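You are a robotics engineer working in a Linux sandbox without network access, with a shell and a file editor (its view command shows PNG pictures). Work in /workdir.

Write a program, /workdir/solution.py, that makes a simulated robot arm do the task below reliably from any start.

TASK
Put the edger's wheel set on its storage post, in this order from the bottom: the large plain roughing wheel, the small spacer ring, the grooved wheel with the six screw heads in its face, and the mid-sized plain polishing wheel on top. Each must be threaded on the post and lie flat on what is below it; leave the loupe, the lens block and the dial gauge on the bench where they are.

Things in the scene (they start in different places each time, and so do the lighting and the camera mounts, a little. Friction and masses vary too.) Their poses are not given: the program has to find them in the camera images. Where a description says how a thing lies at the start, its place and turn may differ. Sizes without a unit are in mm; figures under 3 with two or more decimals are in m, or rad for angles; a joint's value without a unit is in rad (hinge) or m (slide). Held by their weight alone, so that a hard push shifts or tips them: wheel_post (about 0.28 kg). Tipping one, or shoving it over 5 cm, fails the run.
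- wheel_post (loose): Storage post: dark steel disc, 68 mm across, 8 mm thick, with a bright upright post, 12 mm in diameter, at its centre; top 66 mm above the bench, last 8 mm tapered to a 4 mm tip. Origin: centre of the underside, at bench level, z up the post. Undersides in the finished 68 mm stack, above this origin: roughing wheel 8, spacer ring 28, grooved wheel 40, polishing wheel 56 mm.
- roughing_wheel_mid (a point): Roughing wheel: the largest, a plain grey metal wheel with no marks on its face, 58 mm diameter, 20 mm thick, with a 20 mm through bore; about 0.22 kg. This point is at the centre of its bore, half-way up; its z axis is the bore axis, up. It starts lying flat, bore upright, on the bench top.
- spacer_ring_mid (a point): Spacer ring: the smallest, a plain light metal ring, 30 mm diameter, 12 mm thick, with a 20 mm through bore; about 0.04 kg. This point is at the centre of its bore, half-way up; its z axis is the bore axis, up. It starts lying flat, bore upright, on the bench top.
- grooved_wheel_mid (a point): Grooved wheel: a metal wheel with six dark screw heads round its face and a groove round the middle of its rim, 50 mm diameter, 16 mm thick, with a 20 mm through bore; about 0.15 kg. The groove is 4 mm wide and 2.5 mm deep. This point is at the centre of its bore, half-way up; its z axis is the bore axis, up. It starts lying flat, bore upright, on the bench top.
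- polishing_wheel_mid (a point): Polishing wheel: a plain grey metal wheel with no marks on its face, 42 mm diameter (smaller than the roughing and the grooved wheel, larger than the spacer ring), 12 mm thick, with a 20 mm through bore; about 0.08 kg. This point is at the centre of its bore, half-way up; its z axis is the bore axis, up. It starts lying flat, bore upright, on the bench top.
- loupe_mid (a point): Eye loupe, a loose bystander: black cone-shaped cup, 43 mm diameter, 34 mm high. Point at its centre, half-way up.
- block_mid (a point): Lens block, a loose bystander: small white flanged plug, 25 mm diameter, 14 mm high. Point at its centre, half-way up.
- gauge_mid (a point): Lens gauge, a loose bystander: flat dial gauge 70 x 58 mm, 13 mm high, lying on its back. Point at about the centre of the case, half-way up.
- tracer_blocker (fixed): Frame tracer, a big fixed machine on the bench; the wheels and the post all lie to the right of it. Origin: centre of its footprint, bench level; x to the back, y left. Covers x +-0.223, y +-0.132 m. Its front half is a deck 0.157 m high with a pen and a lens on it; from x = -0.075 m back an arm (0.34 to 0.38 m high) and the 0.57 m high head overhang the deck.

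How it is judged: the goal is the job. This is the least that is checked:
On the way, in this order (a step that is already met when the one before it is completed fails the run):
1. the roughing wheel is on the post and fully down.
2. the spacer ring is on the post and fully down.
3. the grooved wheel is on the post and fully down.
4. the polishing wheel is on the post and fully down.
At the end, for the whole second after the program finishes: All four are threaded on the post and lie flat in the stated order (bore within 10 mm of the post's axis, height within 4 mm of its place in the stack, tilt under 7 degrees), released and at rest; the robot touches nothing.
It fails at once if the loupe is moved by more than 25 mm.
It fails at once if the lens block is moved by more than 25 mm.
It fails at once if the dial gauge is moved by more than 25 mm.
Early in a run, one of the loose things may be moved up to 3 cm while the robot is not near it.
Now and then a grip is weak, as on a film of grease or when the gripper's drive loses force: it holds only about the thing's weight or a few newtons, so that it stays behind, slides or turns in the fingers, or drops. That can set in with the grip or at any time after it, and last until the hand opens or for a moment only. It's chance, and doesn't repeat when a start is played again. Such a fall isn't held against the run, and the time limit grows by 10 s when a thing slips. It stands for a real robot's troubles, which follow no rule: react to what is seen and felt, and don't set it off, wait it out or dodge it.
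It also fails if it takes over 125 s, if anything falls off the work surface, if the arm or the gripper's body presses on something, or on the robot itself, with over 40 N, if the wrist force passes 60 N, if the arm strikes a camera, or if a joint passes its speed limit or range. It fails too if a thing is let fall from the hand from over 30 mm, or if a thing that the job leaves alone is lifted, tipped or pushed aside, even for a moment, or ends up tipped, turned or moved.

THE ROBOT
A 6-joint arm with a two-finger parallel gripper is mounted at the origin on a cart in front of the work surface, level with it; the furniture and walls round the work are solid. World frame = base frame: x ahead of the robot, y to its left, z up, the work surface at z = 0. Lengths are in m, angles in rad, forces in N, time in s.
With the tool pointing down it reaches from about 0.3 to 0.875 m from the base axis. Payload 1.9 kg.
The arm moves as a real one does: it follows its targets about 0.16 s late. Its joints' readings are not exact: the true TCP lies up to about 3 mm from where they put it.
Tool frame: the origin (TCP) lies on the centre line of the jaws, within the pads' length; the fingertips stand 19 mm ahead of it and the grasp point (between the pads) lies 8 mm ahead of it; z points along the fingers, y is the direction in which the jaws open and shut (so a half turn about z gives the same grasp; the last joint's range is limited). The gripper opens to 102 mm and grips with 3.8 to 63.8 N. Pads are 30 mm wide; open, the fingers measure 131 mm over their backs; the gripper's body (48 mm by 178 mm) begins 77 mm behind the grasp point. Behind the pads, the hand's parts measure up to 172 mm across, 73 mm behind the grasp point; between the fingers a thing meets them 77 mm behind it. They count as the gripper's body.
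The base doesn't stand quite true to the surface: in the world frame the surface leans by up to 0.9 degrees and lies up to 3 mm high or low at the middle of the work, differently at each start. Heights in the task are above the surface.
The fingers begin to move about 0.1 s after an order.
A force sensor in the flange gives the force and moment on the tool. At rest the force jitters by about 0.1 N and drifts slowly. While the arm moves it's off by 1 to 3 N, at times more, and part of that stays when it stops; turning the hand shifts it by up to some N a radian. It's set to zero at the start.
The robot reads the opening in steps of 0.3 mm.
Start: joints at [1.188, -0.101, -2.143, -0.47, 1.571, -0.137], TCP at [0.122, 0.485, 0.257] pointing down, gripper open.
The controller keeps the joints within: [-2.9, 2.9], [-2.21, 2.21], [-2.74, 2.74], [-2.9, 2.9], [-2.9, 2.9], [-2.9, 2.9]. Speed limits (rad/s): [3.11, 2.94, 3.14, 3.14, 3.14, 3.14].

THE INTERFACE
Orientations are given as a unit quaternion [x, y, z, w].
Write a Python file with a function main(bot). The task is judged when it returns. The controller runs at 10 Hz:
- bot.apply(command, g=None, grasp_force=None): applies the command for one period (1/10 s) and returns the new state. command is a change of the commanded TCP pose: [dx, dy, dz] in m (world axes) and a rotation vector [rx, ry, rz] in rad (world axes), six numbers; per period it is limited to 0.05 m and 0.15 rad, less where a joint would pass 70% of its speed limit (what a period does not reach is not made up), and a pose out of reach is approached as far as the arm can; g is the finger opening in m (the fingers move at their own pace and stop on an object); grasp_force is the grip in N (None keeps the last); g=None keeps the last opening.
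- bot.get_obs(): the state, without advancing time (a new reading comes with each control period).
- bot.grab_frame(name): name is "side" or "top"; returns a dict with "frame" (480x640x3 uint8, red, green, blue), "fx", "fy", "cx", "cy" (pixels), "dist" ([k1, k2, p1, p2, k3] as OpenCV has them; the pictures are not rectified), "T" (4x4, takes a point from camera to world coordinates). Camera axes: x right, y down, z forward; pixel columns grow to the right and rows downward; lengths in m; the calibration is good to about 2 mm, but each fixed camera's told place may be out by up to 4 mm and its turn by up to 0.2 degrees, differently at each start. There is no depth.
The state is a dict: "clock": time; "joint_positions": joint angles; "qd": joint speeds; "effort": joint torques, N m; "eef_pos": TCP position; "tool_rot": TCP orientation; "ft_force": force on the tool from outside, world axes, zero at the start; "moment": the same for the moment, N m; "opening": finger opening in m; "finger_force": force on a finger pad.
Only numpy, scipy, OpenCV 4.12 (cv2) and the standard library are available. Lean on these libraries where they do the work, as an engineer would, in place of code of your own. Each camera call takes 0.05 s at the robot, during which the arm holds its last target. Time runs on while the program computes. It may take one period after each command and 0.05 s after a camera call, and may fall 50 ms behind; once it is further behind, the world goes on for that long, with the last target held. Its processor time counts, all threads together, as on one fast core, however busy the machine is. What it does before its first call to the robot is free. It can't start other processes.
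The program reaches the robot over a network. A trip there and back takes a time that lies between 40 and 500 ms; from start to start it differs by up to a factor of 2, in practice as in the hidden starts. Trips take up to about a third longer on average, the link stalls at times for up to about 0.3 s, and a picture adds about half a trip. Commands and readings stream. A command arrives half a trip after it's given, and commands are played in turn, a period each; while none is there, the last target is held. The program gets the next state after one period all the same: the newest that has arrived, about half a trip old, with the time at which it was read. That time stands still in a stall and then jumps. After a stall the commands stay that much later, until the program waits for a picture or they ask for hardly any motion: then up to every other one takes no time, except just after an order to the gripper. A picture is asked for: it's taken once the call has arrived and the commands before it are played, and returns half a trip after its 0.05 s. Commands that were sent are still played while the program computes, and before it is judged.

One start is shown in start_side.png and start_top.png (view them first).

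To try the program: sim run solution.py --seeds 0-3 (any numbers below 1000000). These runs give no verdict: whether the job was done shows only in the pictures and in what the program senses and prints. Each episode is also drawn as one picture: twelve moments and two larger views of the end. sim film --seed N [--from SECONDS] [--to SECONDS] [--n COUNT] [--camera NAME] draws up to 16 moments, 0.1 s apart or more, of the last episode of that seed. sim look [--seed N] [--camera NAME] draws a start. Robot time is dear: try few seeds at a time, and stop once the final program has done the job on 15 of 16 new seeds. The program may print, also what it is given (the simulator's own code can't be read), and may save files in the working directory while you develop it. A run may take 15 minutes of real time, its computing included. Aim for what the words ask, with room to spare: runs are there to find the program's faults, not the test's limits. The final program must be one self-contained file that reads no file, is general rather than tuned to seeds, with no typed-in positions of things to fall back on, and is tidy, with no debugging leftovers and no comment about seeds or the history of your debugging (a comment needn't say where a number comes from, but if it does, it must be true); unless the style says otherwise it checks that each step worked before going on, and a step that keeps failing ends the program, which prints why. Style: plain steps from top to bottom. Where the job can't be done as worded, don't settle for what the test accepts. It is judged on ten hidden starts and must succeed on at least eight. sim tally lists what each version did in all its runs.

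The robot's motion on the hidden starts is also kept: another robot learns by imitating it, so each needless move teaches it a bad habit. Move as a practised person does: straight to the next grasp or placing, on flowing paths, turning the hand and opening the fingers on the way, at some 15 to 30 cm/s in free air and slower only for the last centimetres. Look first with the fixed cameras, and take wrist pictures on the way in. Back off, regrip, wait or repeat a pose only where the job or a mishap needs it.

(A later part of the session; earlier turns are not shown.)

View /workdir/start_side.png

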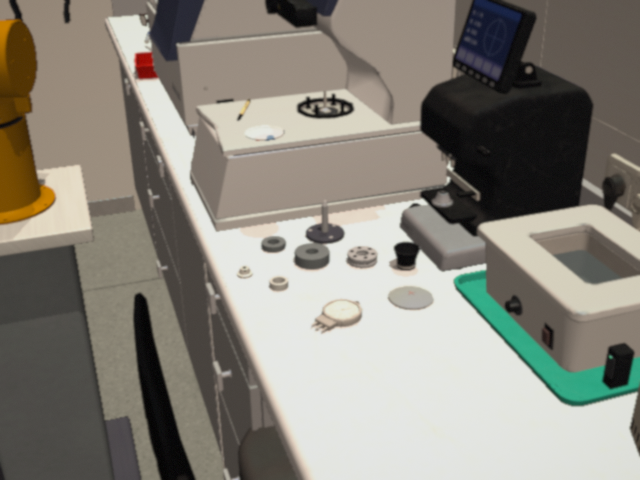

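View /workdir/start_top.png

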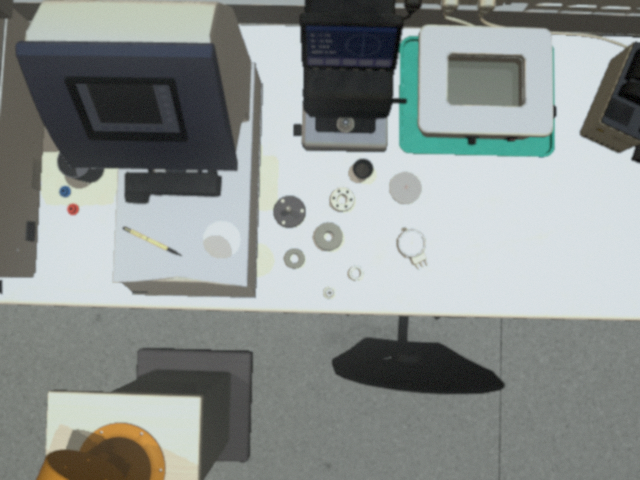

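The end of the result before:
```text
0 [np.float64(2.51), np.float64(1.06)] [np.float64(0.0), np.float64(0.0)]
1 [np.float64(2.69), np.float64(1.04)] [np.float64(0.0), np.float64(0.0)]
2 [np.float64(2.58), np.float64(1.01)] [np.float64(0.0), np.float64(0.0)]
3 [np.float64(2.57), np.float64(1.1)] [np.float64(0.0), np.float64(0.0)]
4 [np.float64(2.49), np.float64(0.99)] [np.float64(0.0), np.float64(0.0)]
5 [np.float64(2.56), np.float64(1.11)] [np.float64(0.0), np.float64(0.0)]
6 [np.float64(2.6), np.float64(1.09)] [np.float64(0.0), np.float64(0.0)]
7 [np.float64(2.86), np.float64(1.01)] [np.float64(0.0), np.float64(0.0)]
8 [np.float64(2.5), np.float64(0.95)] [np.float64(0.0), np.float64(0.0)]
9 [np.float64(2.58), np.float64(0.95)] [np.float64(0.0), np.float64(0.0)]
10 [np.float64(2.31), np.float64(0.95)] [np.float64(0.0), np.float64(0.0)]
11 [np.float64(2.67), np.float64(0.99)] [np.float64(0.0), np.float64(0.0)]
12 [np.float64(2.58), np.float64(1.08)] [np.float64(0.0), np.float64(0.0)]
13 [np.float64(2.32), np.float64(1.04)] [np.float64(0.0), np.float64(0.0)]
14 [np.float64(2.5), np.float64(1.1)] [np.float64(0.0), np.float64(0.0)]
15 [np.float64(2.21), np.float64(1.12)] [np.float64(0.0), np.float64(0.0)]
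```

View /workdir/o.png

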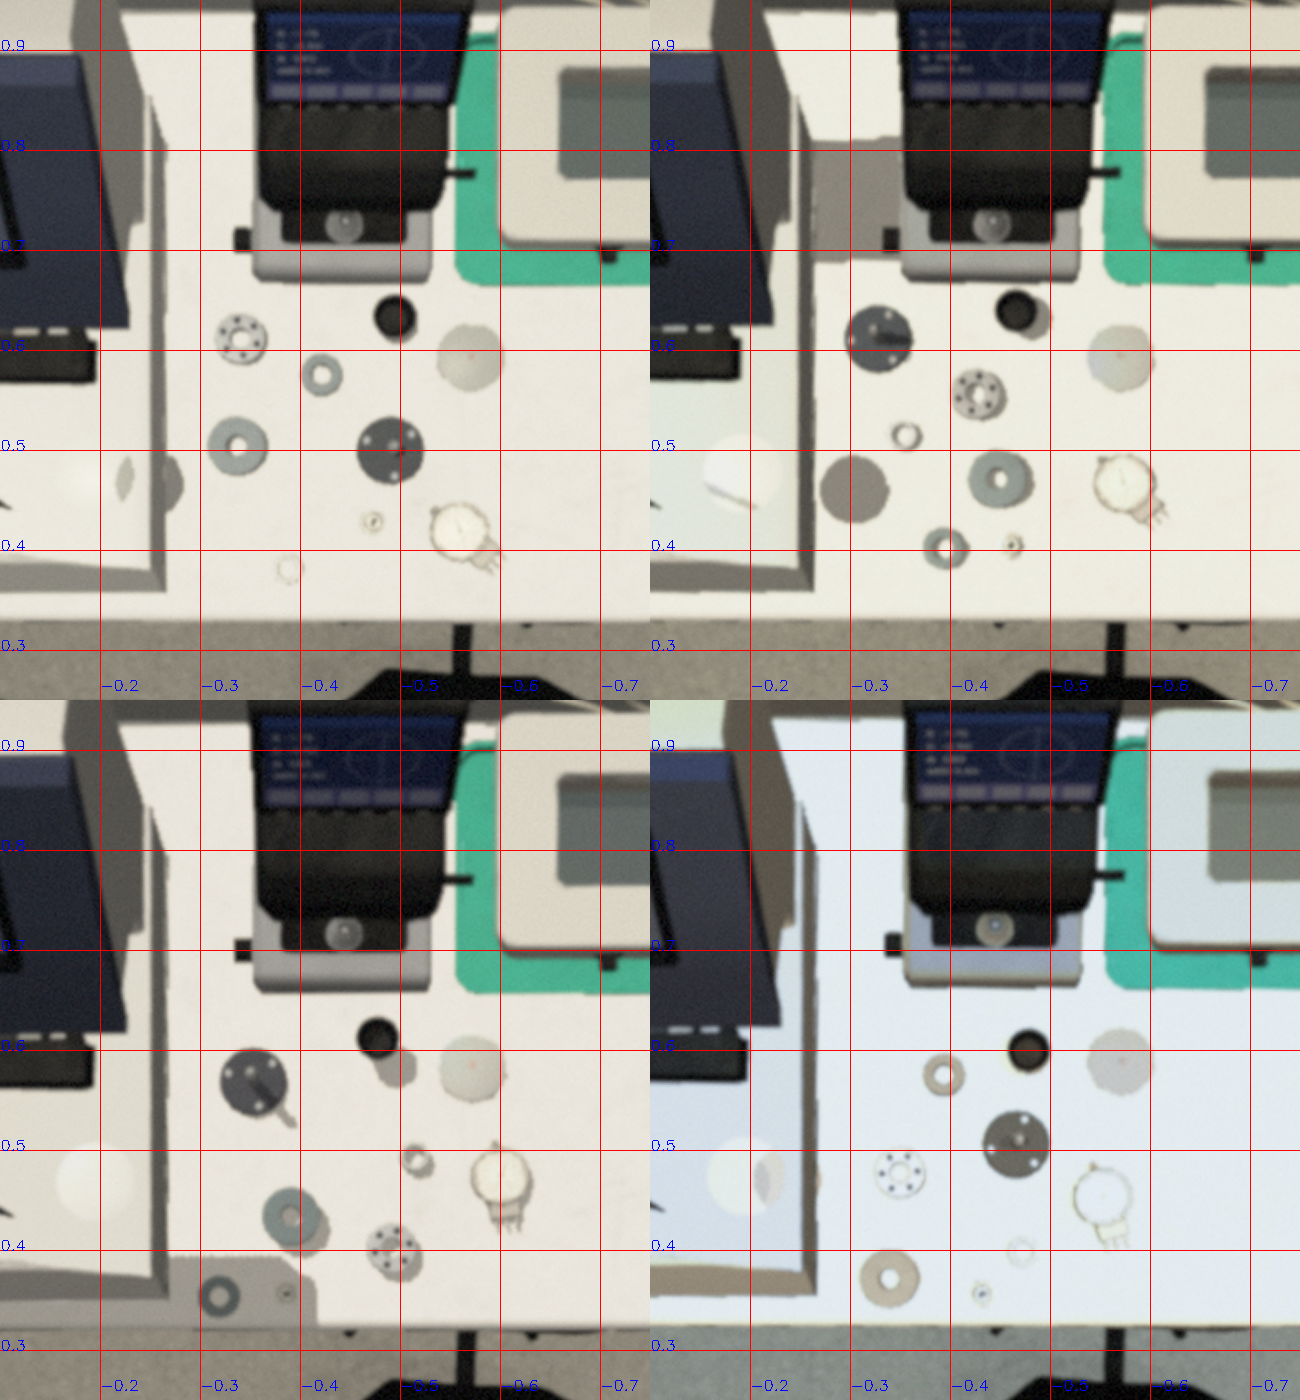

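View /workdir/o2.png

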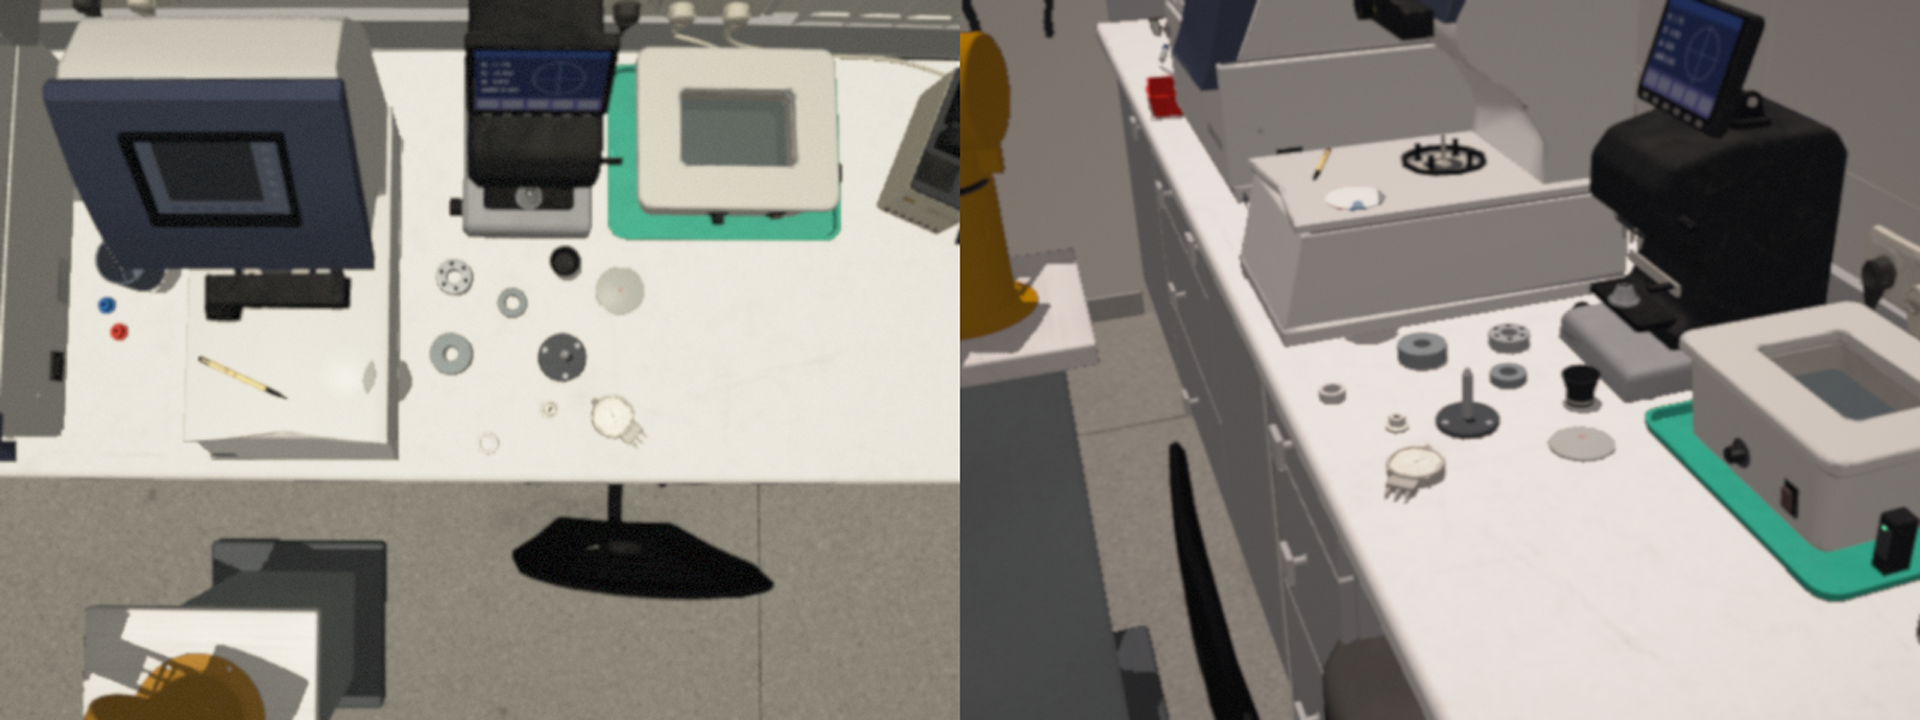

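```bash
cd /workdir; sim look --seed 0 --camera xx; sim look --seed 0; ls pics
cat > probe.py <<'E'
import numpy as np, pickle
from scipy.spatial.transform import Rotation as R
from scipy.interpolate import CubicSpline
def main(bot):
    o=bot.get_obs(); log=[]; pics=[]
    cur=np.r_[o['eef_pos'],0.]; r=R.from_quat(o['tool_rot']); m=r.as_matrix(); cur[3]=np.arctan2(m[1,0],m[0,0])
    st={'r':r}
    def step(p,g=None,f=None):
        rn=R.from_euler('z',p[3])*R.from_euler('x',np.pi)
        o=bot.apply(np.r_[p[:3]-cur[:3],(rn*st['r'].inv()).as_rotvec()],g,f); st['r']=rn; cur[:]=p
        log.append((cur.copy(),o)); return o
    def go(pts,v=.25,g=None):
        P=np.vstack([cur,pts]); s=np.r_[0,np.cumsum(np.linalg.norm(np.diff(P[:,:3],axis=0),axis=1)+1e-6)]
        c=CubicSpline(s,P,bc_type='natural'); n=int(s[-1]/v*10*1.3)+4
        for t in np.arange(1,n+1)/n: step(c(s[-1]*(3*t*t-2*t**3)),g)
    def snap():
        for _ in range(3): step(cur.copy())
        pics.append((bot.grab_frame('top'),bot.grab_frame('side'),step(cur.copy())))
    snap()
    go([[.25,.25,.26,.7],[.33,0,.26,0],[.36,-.25,.24,-.9],[.38,-.36,.2,-1.4]],g=.07); snap()
    go([[.45,-.40,.12,-1.57]]); snap()
    go([[.44,-.39,.05,-1.57]],g=.04); snap()
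    go([[.44,-.39,.03,-1.57]]); snap()
    f0=log[-1][1]['ft_force'][2]
    for i in range(40):
        o=step(cur+[0,0,-.0006,0])
        if o['ft_force'][2]-f0>12: break
    snap()
    go([[.44,-.39,.14,-1.57]],g=.1); snap()
    go([[.55,-.39,.14,-.8]],g=0); snap()
    pickle.dump((log,pics),open('probe.pkl','wb'))
E
sim run probe.py --seeds 0; python3 - <<'E'
import pickle,numpy as np,cv2
np.set_printoptions(precision=4,suppress=True,linewidth=200)
log,pics=pickle.load(open('probe.pkl','rb'))
for i,(c,o) in enumerate(log):
  if i>50 or i%3==0: print(i,'%.2f'%o['clock'],c,((o['eef_pos']-c[:3])*1e3).round(1),o['ft_force'].round(1),'%.4f %.1f'%(o['opening'],o['finger_force']))
ims=[np.vstack([p[0]['frame'][100:400,150:500],p[1]['frame'][40:340,150:500]]) for p in pics[1:]]
cv2.imwrite('o.png',cv2.resize(np.vstack([np.hstack(ims[:3]),np.hstack(ims[4:7])])[...,::-1],None,fx=1.5,fy=1.5,interpolation=cv2.INTER_CUBIC))
E
ls pics
```

```text
picture: /workdir/pics/look_2.png
look_2.png
seed 0: ran (18.11 s)
  peaks (forces smoothed over 0.04 s; joint_speed as a share of its limit): {'wrist_N': 56.14, 'joint_speed': 0.33}
seed 0 drawn, picture: /workdir/pics/film_19_0.png
1 run
0 0.06 [0.1216 0.4848 0.2573 1.325 ] [-0. -0. -0.] [0.1 0.  0.1] 0.1018 0.0
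3 0.72 [0.1216 0.4848 0.2573 1.325 ] [0.1 0.3 0.5] [-0.2 -0.5 -0.1] 0.1018 0.0
6 1.03 [0.1264 0.4768 0.2574 1.3036] [-4.6  7.5 -0. ] [0.2 0.2 0.2] 0.0795 0.0
9 1.32 [0.1399 0.454  0.2578 1.2427] [-11.7  20.    0. ] [-1.3  1.  -0.7] 0.0701 0.0
12 1.63 [0.1609 0.4183 0.2583 1.1477] [-16.8  29.1  -0. ] [0.5 0.3 0.4] 0.0701 0.0
15 1.93 [0.1876 0.3716 0.259  1.0233] [-21.8  38.7  -0.2] [1.5 0.7 0.2] 0.0701 0.0
18 2.23 [0.218  0.3154 0.2596 0.8739] [-25.5  48.   -0.1] [ 0.4 -0.3 -0. ] 0.0701 0.0
21 2.53 [0.2495 0.2512 0.26   0.7031] [-25.5  53.3   0.2] [-0.  -0.7  0.4] 0.0701 0.0
24 2.83 [0.2793 0.1801 0.2601 0.5136] [-24.7  60.9   0.6] [ 2.8 -1.1  0.4] 0.0701 0.0
27 3.13 [0.3052 0.104  0.26   0.3051] [-20.3  63.1   0.9] [ 3.7 -2.8 -0.4] 0.0701 0.0
30 3.42 [0.3251 0.0251 0.2599 0.0765] [-16.   67.4   0.9] [ 4.  -3.9  0.1] 0.0701 0.0
33 3.73 [ 0.3382 -0.0539  0.2601 -0.1711] [-10.9  65.5  -0.4] [ 5.  -4.7 -0.6] 0.0701 0.0
36 4.03 [ 0.3466 -0.1296  0.2579 -0.4301] [-7.6 64.9  1.7] [ 4.6 -5.5 -0.2] 0.0701 0.0
39 4.33 [ 0.3535 -0.1982  0.2508 -0.6876] [-6.5 56.9  5.9] [ 3.7 -8.3 -0.3] 0.0701 0.0
42 4.63 [ 0.361  -0.2567  0.2382 -0.9287] [-7.2 48.6 10.5] [ 3.9 -9.3 -0.5] 0.0701 0.0
45 4.93 [ 0.3689 -0.3032  0.2227 -1.1361] [-7.7 38.8 12.5] [ 3.  -9.6 -0.2] 0.0701 0.0
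48 5.23 [ 0.3754 -0.3369  0.2095 -1.2919] [-6.7 28.2 10.3] [  2.  -12.1  -0.4] 0.0701 0.0
51 5.53 [ 0.3792 -0.3561  0.2016 -1.3819] [-4.6 16.2  5.7] [  0.8 -12.3  -0.2] 0.0701 0.0
52 5.62 [ 0.3798 -0.359   0.2004 -1.3954] [-3.5 12.2  4.4] [ -0.  -11.5  -0.6] 0.0701 0.0
53 5.73 [ 0.38 -0.36  0.2  -1.4 ] [-2.   6.9  2.6] [  1.  -12.5   1.1] 0.0701 0.0
54 5.83 [ 0.38 -0.36  0.2  -1.4 ] [-1.   3.2  1.1] [  0.2 -11.7  -0.7] 0.0701 0.0
55 5.92 [ 0.38 -0.36  0.2  -1.4 ] [-0.4  1.4  0.4] [  0.5 -12.3   0. ] 0.0701 0.0
56 6.03 [ 0.38 -0.36  0.2  -1.4 ] [-0.1  0.6  0.4] [  0.1 -11.7  -0.2] 0.0701 0.0
57 6.47 [ 0.38 -0.36  0.2  -1.4 ] [0.1 0.2 0.2] [  0.  -11.2  -0.2] 0.0701 0.0
58 6.58 [ 0.3824 -0.3614  0.1973 -1.4058] [-2.4  1.5  2.9] [  0.3 -11.5  -0.3] 0.0701 0.0
59 6.69 [ 0.3888 -0.365   0.1899 -1.4215] [-8.5  4.8 10.2] [  0.4 -11.1  -0.2] 0.0701 0.0
60 6.79 [ 0.3981 -0.3704  0.1793 -1.4441] [-15.9   8.2  19.4] [ -1.2 -11.8   0.2] 0.0701 0.0
61 6.89 [ 0.4092 -0.3767  0.1666 -1.4709] [-21.6  11.1  26.3] [ -0.7 -12.1   2. ] 0.0701 0.0
62 6.98 [ 0.4208 -0.3833  0.1534 -1.4991] [-25.8  13.7  30.6] [ -0.9 -11.8   0.3] 0.0701 0.0
63 7.09 [ 0.4319 -0.3896  0.1407 -1.5259] [-26.   13.9  30. ] [ -1.5 -11.3   0.7] 0.0701 0.0
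64 7.19 [ 0.4412 -0.395   0.1301 -1.5485] [-24.3  13.1  27.2] [ -0.7 -11.5   0.3] 0.0701 0.0
65 7.28 [ 0.4476 -0.3986  0.1227 -1.5642] [-20.8  11.2  22.3] [ -0.4 -12.6  -0.3] 0.0701 0.0
66 7.39 [ 0.45 -0.4   0.12 -1.57] [-13.    7.   12.3] [ -0.9 -12.    0.7] 0.0701 0.0
67 7.47 [ 0.45 -0.4   0.12 -1.57] [-7.1  3.8  4.7] [ -0.4 -12.1  -0.5] 0.0701 0.0
68 7.58 [ 0.45 -0.4   0.12 -1.57] [-2.7  1.5 -0.4] [ -0.3 -12.   -0.9] 0.0701 0.0
69 7.69 [ 0.45 -0.4   0.12 -1.57] [-0.8  0.4 -0.1] [ -0.8 -11.5  -0.1] 0.0701 0.0
70 8.13 [ 0.45 -0.4   0.12 -1.57] [ 0.1 -0.   0.8] [ -0.5 -11.8  -0.9] 0.0701 0.0
71 8.23 [ 0.4494 -0.3994  0.1161 -1.57  ] [ 0.7 -0.6  4.7] [ -0.6 -11.7  -0.3] 0.0701 0.0
72 8.32 [ 0.448  -0.398   0.1061 -1.57  ] [ 2.2 -2.1 14.5] [ -0.9 -11.7  -0. ] 0.0695 0.0
73 8.43 [ 0.4461 -0.3961  0.0924 -1.57  ] [ 4.5 -4.5 26.3] [ -1.1 -12.6   1. ] 0.0480 0.0
74 8.53 [ 0.4439 -0.3939  0.0776 -1.57  ] [ 5.4 -5.1 32.3] [ -0.6 -11.5   0.2] 0.0409 0.0
75 8.63 [ 0.442  -0.392   0.0639 -1.57  ] [ 5.2 -4.7 33. ] [ -1.1 -13.5  -0.6] 0.0400 0.0
76 8.72 [ 0.4406 -0.3906  0.0539 -1.57  ] [ 4.9 -4.2 30.3] [ -0.2 -12.4   0.8] 0.0400 0.0
77 8.82 [ 0.44 -0.39  0.05 -1.57] [ 3.5 -2.6 21.2] [ -1.5 -11.6  -0.9] 0.0400 0.0
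78 8.93 [ 0.44 -0.39  0.05 -1.57] [ 1.4 -0.2  8. ] [ -1.4 -12.6   0.3] 0.0400 0.0
79 9.02 [ 0.44 -0.39  0.05 -1.57] [0.3 1.  1.4] [ -1.8 -12.7  -0.4] 0.0400 0.0
80 9.13 [ 0.44 -0.39  0.05 -1.57] [0.4 0.8 0.1] [ -1.6 -12.6   0. ] 0.0400 0.0
81 9.57 [ 0.44 -0.39  0.05 -1.57] [0.2 0.  0.5] [ -1.1 -12.5   0. ] 0.0400 0.0
82 9.68 [ 0.44   -0.39    0.0479 -1.57  ] [0.2 0.  2.6] [ -1.3 -12.9   0.1] 0.0400 0.0
83 9.78 [ 0.44  -0.39   0.043 -1.57 ] [ 0.2 -0.1  7.6] [ -1.2 -12.9   0.2] 0.0400 0.0
84 9.87 [ 0.44  -0.39   0.037 -1.57 ] [ 0.3 -0.2 12.7] [ -1.3 -12.6   0.4] 0.0400 0.0
85 9.97 [ 0.44   -0.39    0.0321 -1.57  ] [ 0.1  0.1 13.9] [ -2.1 -13.1   0.1] 0.0400 0.0
86 10.08 [ 0.44 -0.39  0.03 -1.57] [-0.4  0.7  8.8] [ -0.8 -11.3   0.1] 0.0400 0.0
87 10.18 [ 0.44 -0.39  0.03 -1.57] [-0.6  0.8  3.2] [ -0.8 -12.2  -0.4] 0.0400 0.0
88 10.28 [ 0.44 -0.39  0.03 -1.57] [-0.6  0.8  0.2] [ -1.  -13.4  -0.2] 0.0400 0.0
89 10.38 [ 0.44 -0.39  0.03 -1.57] [-0.3  0.5 -0.2] [ -1.3 -12.6   0.1] 0.0400 0.0
90 10.83 [ 0.44 -0.39  0.03 -1.57] [0.1 0.1 0.2] [ -1.1 -12.2   0. ] 0.0400 0.0
91 10.93 [ 0.44   -0.39    0.0294 -1.57  ] [0.  0.1 0.8] [ -1.1 -12.1  -0.2] 0.0400 0.0
92 11.03 [ 0.44   -0.39    0.0288 -1.57  ] [0.1 0.1 1.4] [ -1.1 -12.    0. ] 0.0400 0.0
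93 11.13 [ 0.44   -0.39    0.0282 -1.57  ] [ 0.3 -0.1  2.1] [ -1.2 -12.7  -0.2] 0.0400 0.0
94 11.22 [ 0.44   -0.39    0.0276 -1.57  ] [ 0.2 -0.1  2.1] [ -1.2 -12.4  -0.2] 0.0400 0.0
95 11.32 [ 0.44  -0.39   0.027 -1.57 ] [0.1 0.1 1.8] [ -2.  -12.6  -0.6] 0.0400 0.0
96 11.42 [ 0.44   -0.39    0.0264 -1.57  ] [0.1 0.1 1.7] [ -1.7 -12.8  -0.5] 0.0400 0.0
97 11.53 [ 0.44   -0.39    0.0258 -1.57  ] [0.1 0.1 1.6] [ -1.5 -12.4  -0.4] 0.0400 0.0
98 11.62 [ 0.44   -0.39    0.0252 -1.57  ] [0.  0.1 1.7] [ -1.6 -12.2  -0.2] 0.0400 0.0
99 11.73 [ 0.44   -0.39    0.0246 -1.57  ] [0.1 0.1 1.6] [ -0.7 -12.4  -0.1] 0.0400 0.0
100 11.82 [ 0.44  -0.39   0.024 -1.57 ] [0.  0.1 1.6] [ -0.8 -12.3   0.2] 0.0400 0.0
101 11.93 [ 0.44   -0.39    0.0234 -1.57  ] [0.1 0.1 1.6] [ -0.7 -12.4   0. ] 0.0400 0.0
102 12.02 [ 0.44   -0.39    0.0228 -1.57  ] [0.1 0.1 1.7] [ -0.6 -12.7  -0.6] 0.0400 0.0
103 12.12 [ 0.44   -0.39    0.0222 -1.57  ] [0.1 0.1 1.6] [ -0.4 -12.6  -0.1] 0.0400 0.0
104 12.22 [ 0.44   -0.39    0.0216 -1.57  ] [0.  0.1 1.6] [ -1.  -12.   -0.2] 0.0400 0.0
105 12.32 [ 0.44  -0.39   0.021 -1.57 ] [0.  0.1 1.7] [ -1.  -11.9  -0.3] 0.0400 0.0
106 12.43 [ 0.44   -0.39    0.0204 -1.57  ] [0.  0.1 1.6] [ -1.2 -11.9  -0.3] 0.0400 0.0
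107 12.53 [ 0.44   -0.39    0.0198 -1.57  ] [0.1 0.1 1.9] [-10.3  -0.9  18.9] 0.0400 9.5
108 12.62 [ 0.44   -0.39    0.0198 -1.57  ] [0.2 0.  1.9] [-15.1   5.7  27.7] 0.0400 13.7
109 12.73 [ 0.44   -0.39    0.0198 -1.57  ] [0.2 0.  1.8] [-22.8  15.1  42. ] 0.0403 20.9
110 12.83 [ 0.44   -0.39    0.0198 -1.57  ] [0.2 0.  1.8] [-22.8  15.9  43.1] 0.0403 21.3
111 13.27 [ 0.44   -0.39    0.0198 -1.57  ] [0.2 0.  1.8] [-23.   16.2  43.2] 0.0403 21.4
112 13.36 [ 0.44   -0.39    0.0232 -1.57  ] [ 0.2 -0.  -1.6] [-23.2  16.3  43.3] 0.0403 21.5
113 13.47 [ 0.44   -0.39    0.0323 -1.57  ] [  0.9   0.1 -10.4] [  5.7 -10.6   5.6] 0.0423 1.8
114 13.57 [ 0.44   -0.39    0.0458 -1.57  ] [  0.2  -0.1 -23.4] [ -1.5 -12.3  -0.8] 0.0632 0.0
115 13.67 [ 0.44   -0.39    0.0621 -1.57  ] [ -0.2   0.3 -33.9] [ -0.7 -11.9  -1.4] 0.0912 0.0
116 13.78 [ 0.44   -0.39    0.0799 -1.57  ] [  0.1  -0.  -37.8] [ -1.3 -12.4   0.1] 0.0990 0.0
117 13.86 [ 0.44   -0.39    0.0977 -1.57  ] [  0.5  -0.5 -42.3] [ -1.7 -12.1  -0.3] 0.0998 0.0
118 13.96 [ 0.44  -0.39   0.114 -1.57 ] [  0.6  -0.6 -41.4] [ -2.8 -12.4   0.8] 0.1001 0.0
119 14.07 [ 0.44   -0.39    0.1275 -1.57  ] [  0.3  -0.2 -34.6] [ -0.8 -12.    0. ] 0.1001 0.0
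120 14.18 [ 0.44   -0.39    0.1366 -1.57  ] [  0.4  -0.4 -26.8] [ -1.3 -11.9   0.2] 0.1001 0.0
121 14.28 [ 0.44 -0.39  0.14 -1.57] [  0.5  -0.5 -15.6] [ -1.1 -12.9  -0.5] 0.1001 0.0
122 14.38 [ 0.44 -0.39  0.14 -1.57] [ 0.6 -0.6 -5.1] [ -1.  -13.    0.5] 0.1001 0.0
123 14.47 [ 0.44 -0.39  0.14 -1.57] [ 0.5 -0.5 -0.4] [ -0.8 -12.8  -0.1] 0.1001 0.0
124 14.57 [ 0.44 -0.39  0.14 -1.57] [-0.   0.1 -0.4] [ -1.2 -12.9  -0.5] 0.1001 0.0
125 15.02 [ 0.44 -0.39  0.14 -1.57] [-0.2  0.2 -0.5] [ -1.2 -12.8  -1. ] 0.1001 0.0
126 15.12 [ 0.4438 -0.39    0.14   -1.5436] [-3.9  0.1 -0.2] [ -1.4 -12.7  -0.5] 0.1001 0.0
127 15.22 [ 0.4539 -0.39    0.14   -1.4728] [-13.9  -0.    0. ] [ -1.3 -12.7  -0.9] 0.1001 0.0
128 15.32 [ 0.4685 -0.39    0.14   -1.3704] [-26.4  -0.7   1.1] [ -2.  -12.7  -0.5] 0.0815 0.0
129 15.43 [ 0.4859 -0.39    0.14   -1.2489] [-36.   -1.    1.6] [ -0.3 -12.4   0.1] 0.0503 0.0
130 15.52 [ 0.5041 -0.39    0.14   -1.1211] [-43.2  -1.1   1.5] [ -2.  -13.   -0.2] 0.0229 0.0
131 15.62 [ 0.5215 -0.39    0.14   -0.9996] [-45.1  -1.    1.3] [  2.2 -12.4   0.7] 0.0031 0.0
132 15.72 [ 0.5361 -0.39    0.14   -0.8972] [-42.3  -0.9   1.1] [  1.5 -11.5   0.4] 0.0006 0.0
133 15.82 [ 0.5462 -0.39    0.14   -0.8264] [-34.9  -0.7   0.8] [  1.7 -11.5  -0.1] 0.0006 0.0
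134 15.92 [ 0.55 -0.39  0.14 -0.8 ] [-22.8  -0.5   0.6] [  3.6 -10.2  -1.2] 0.0006 0.0
135 16.02 [ 0.55 -0.39  0.14 -0.8 ] [-10.5  -0.2   0.2] [  2.8 -11.2  -0.2] 0.0006 0.0
136 16.12 [ 0.55 -0.39  0.14 -0.8 ] [-2.9  0.  -0.1] [  3.2 -10.3  -0.6] 0.0006 0.0
137 16.23 [ 0.55 -0.39  0.14 -0.8 ] [-0.8  0.  -0.1] [  3.3 -10.4  -0.3] 0.0006 0.0
138 16.72 [ 0.55 -0.39  0.14 -0.8 ] [-0.  -0.   0.4] [ 2.5 -9.7 -0.2] 0.0006 0.0
film_19_0.png
look_2.png
refused: cameras: side, top
```

View /workdir/o.png

View /workdir/pics/film_19_0.png

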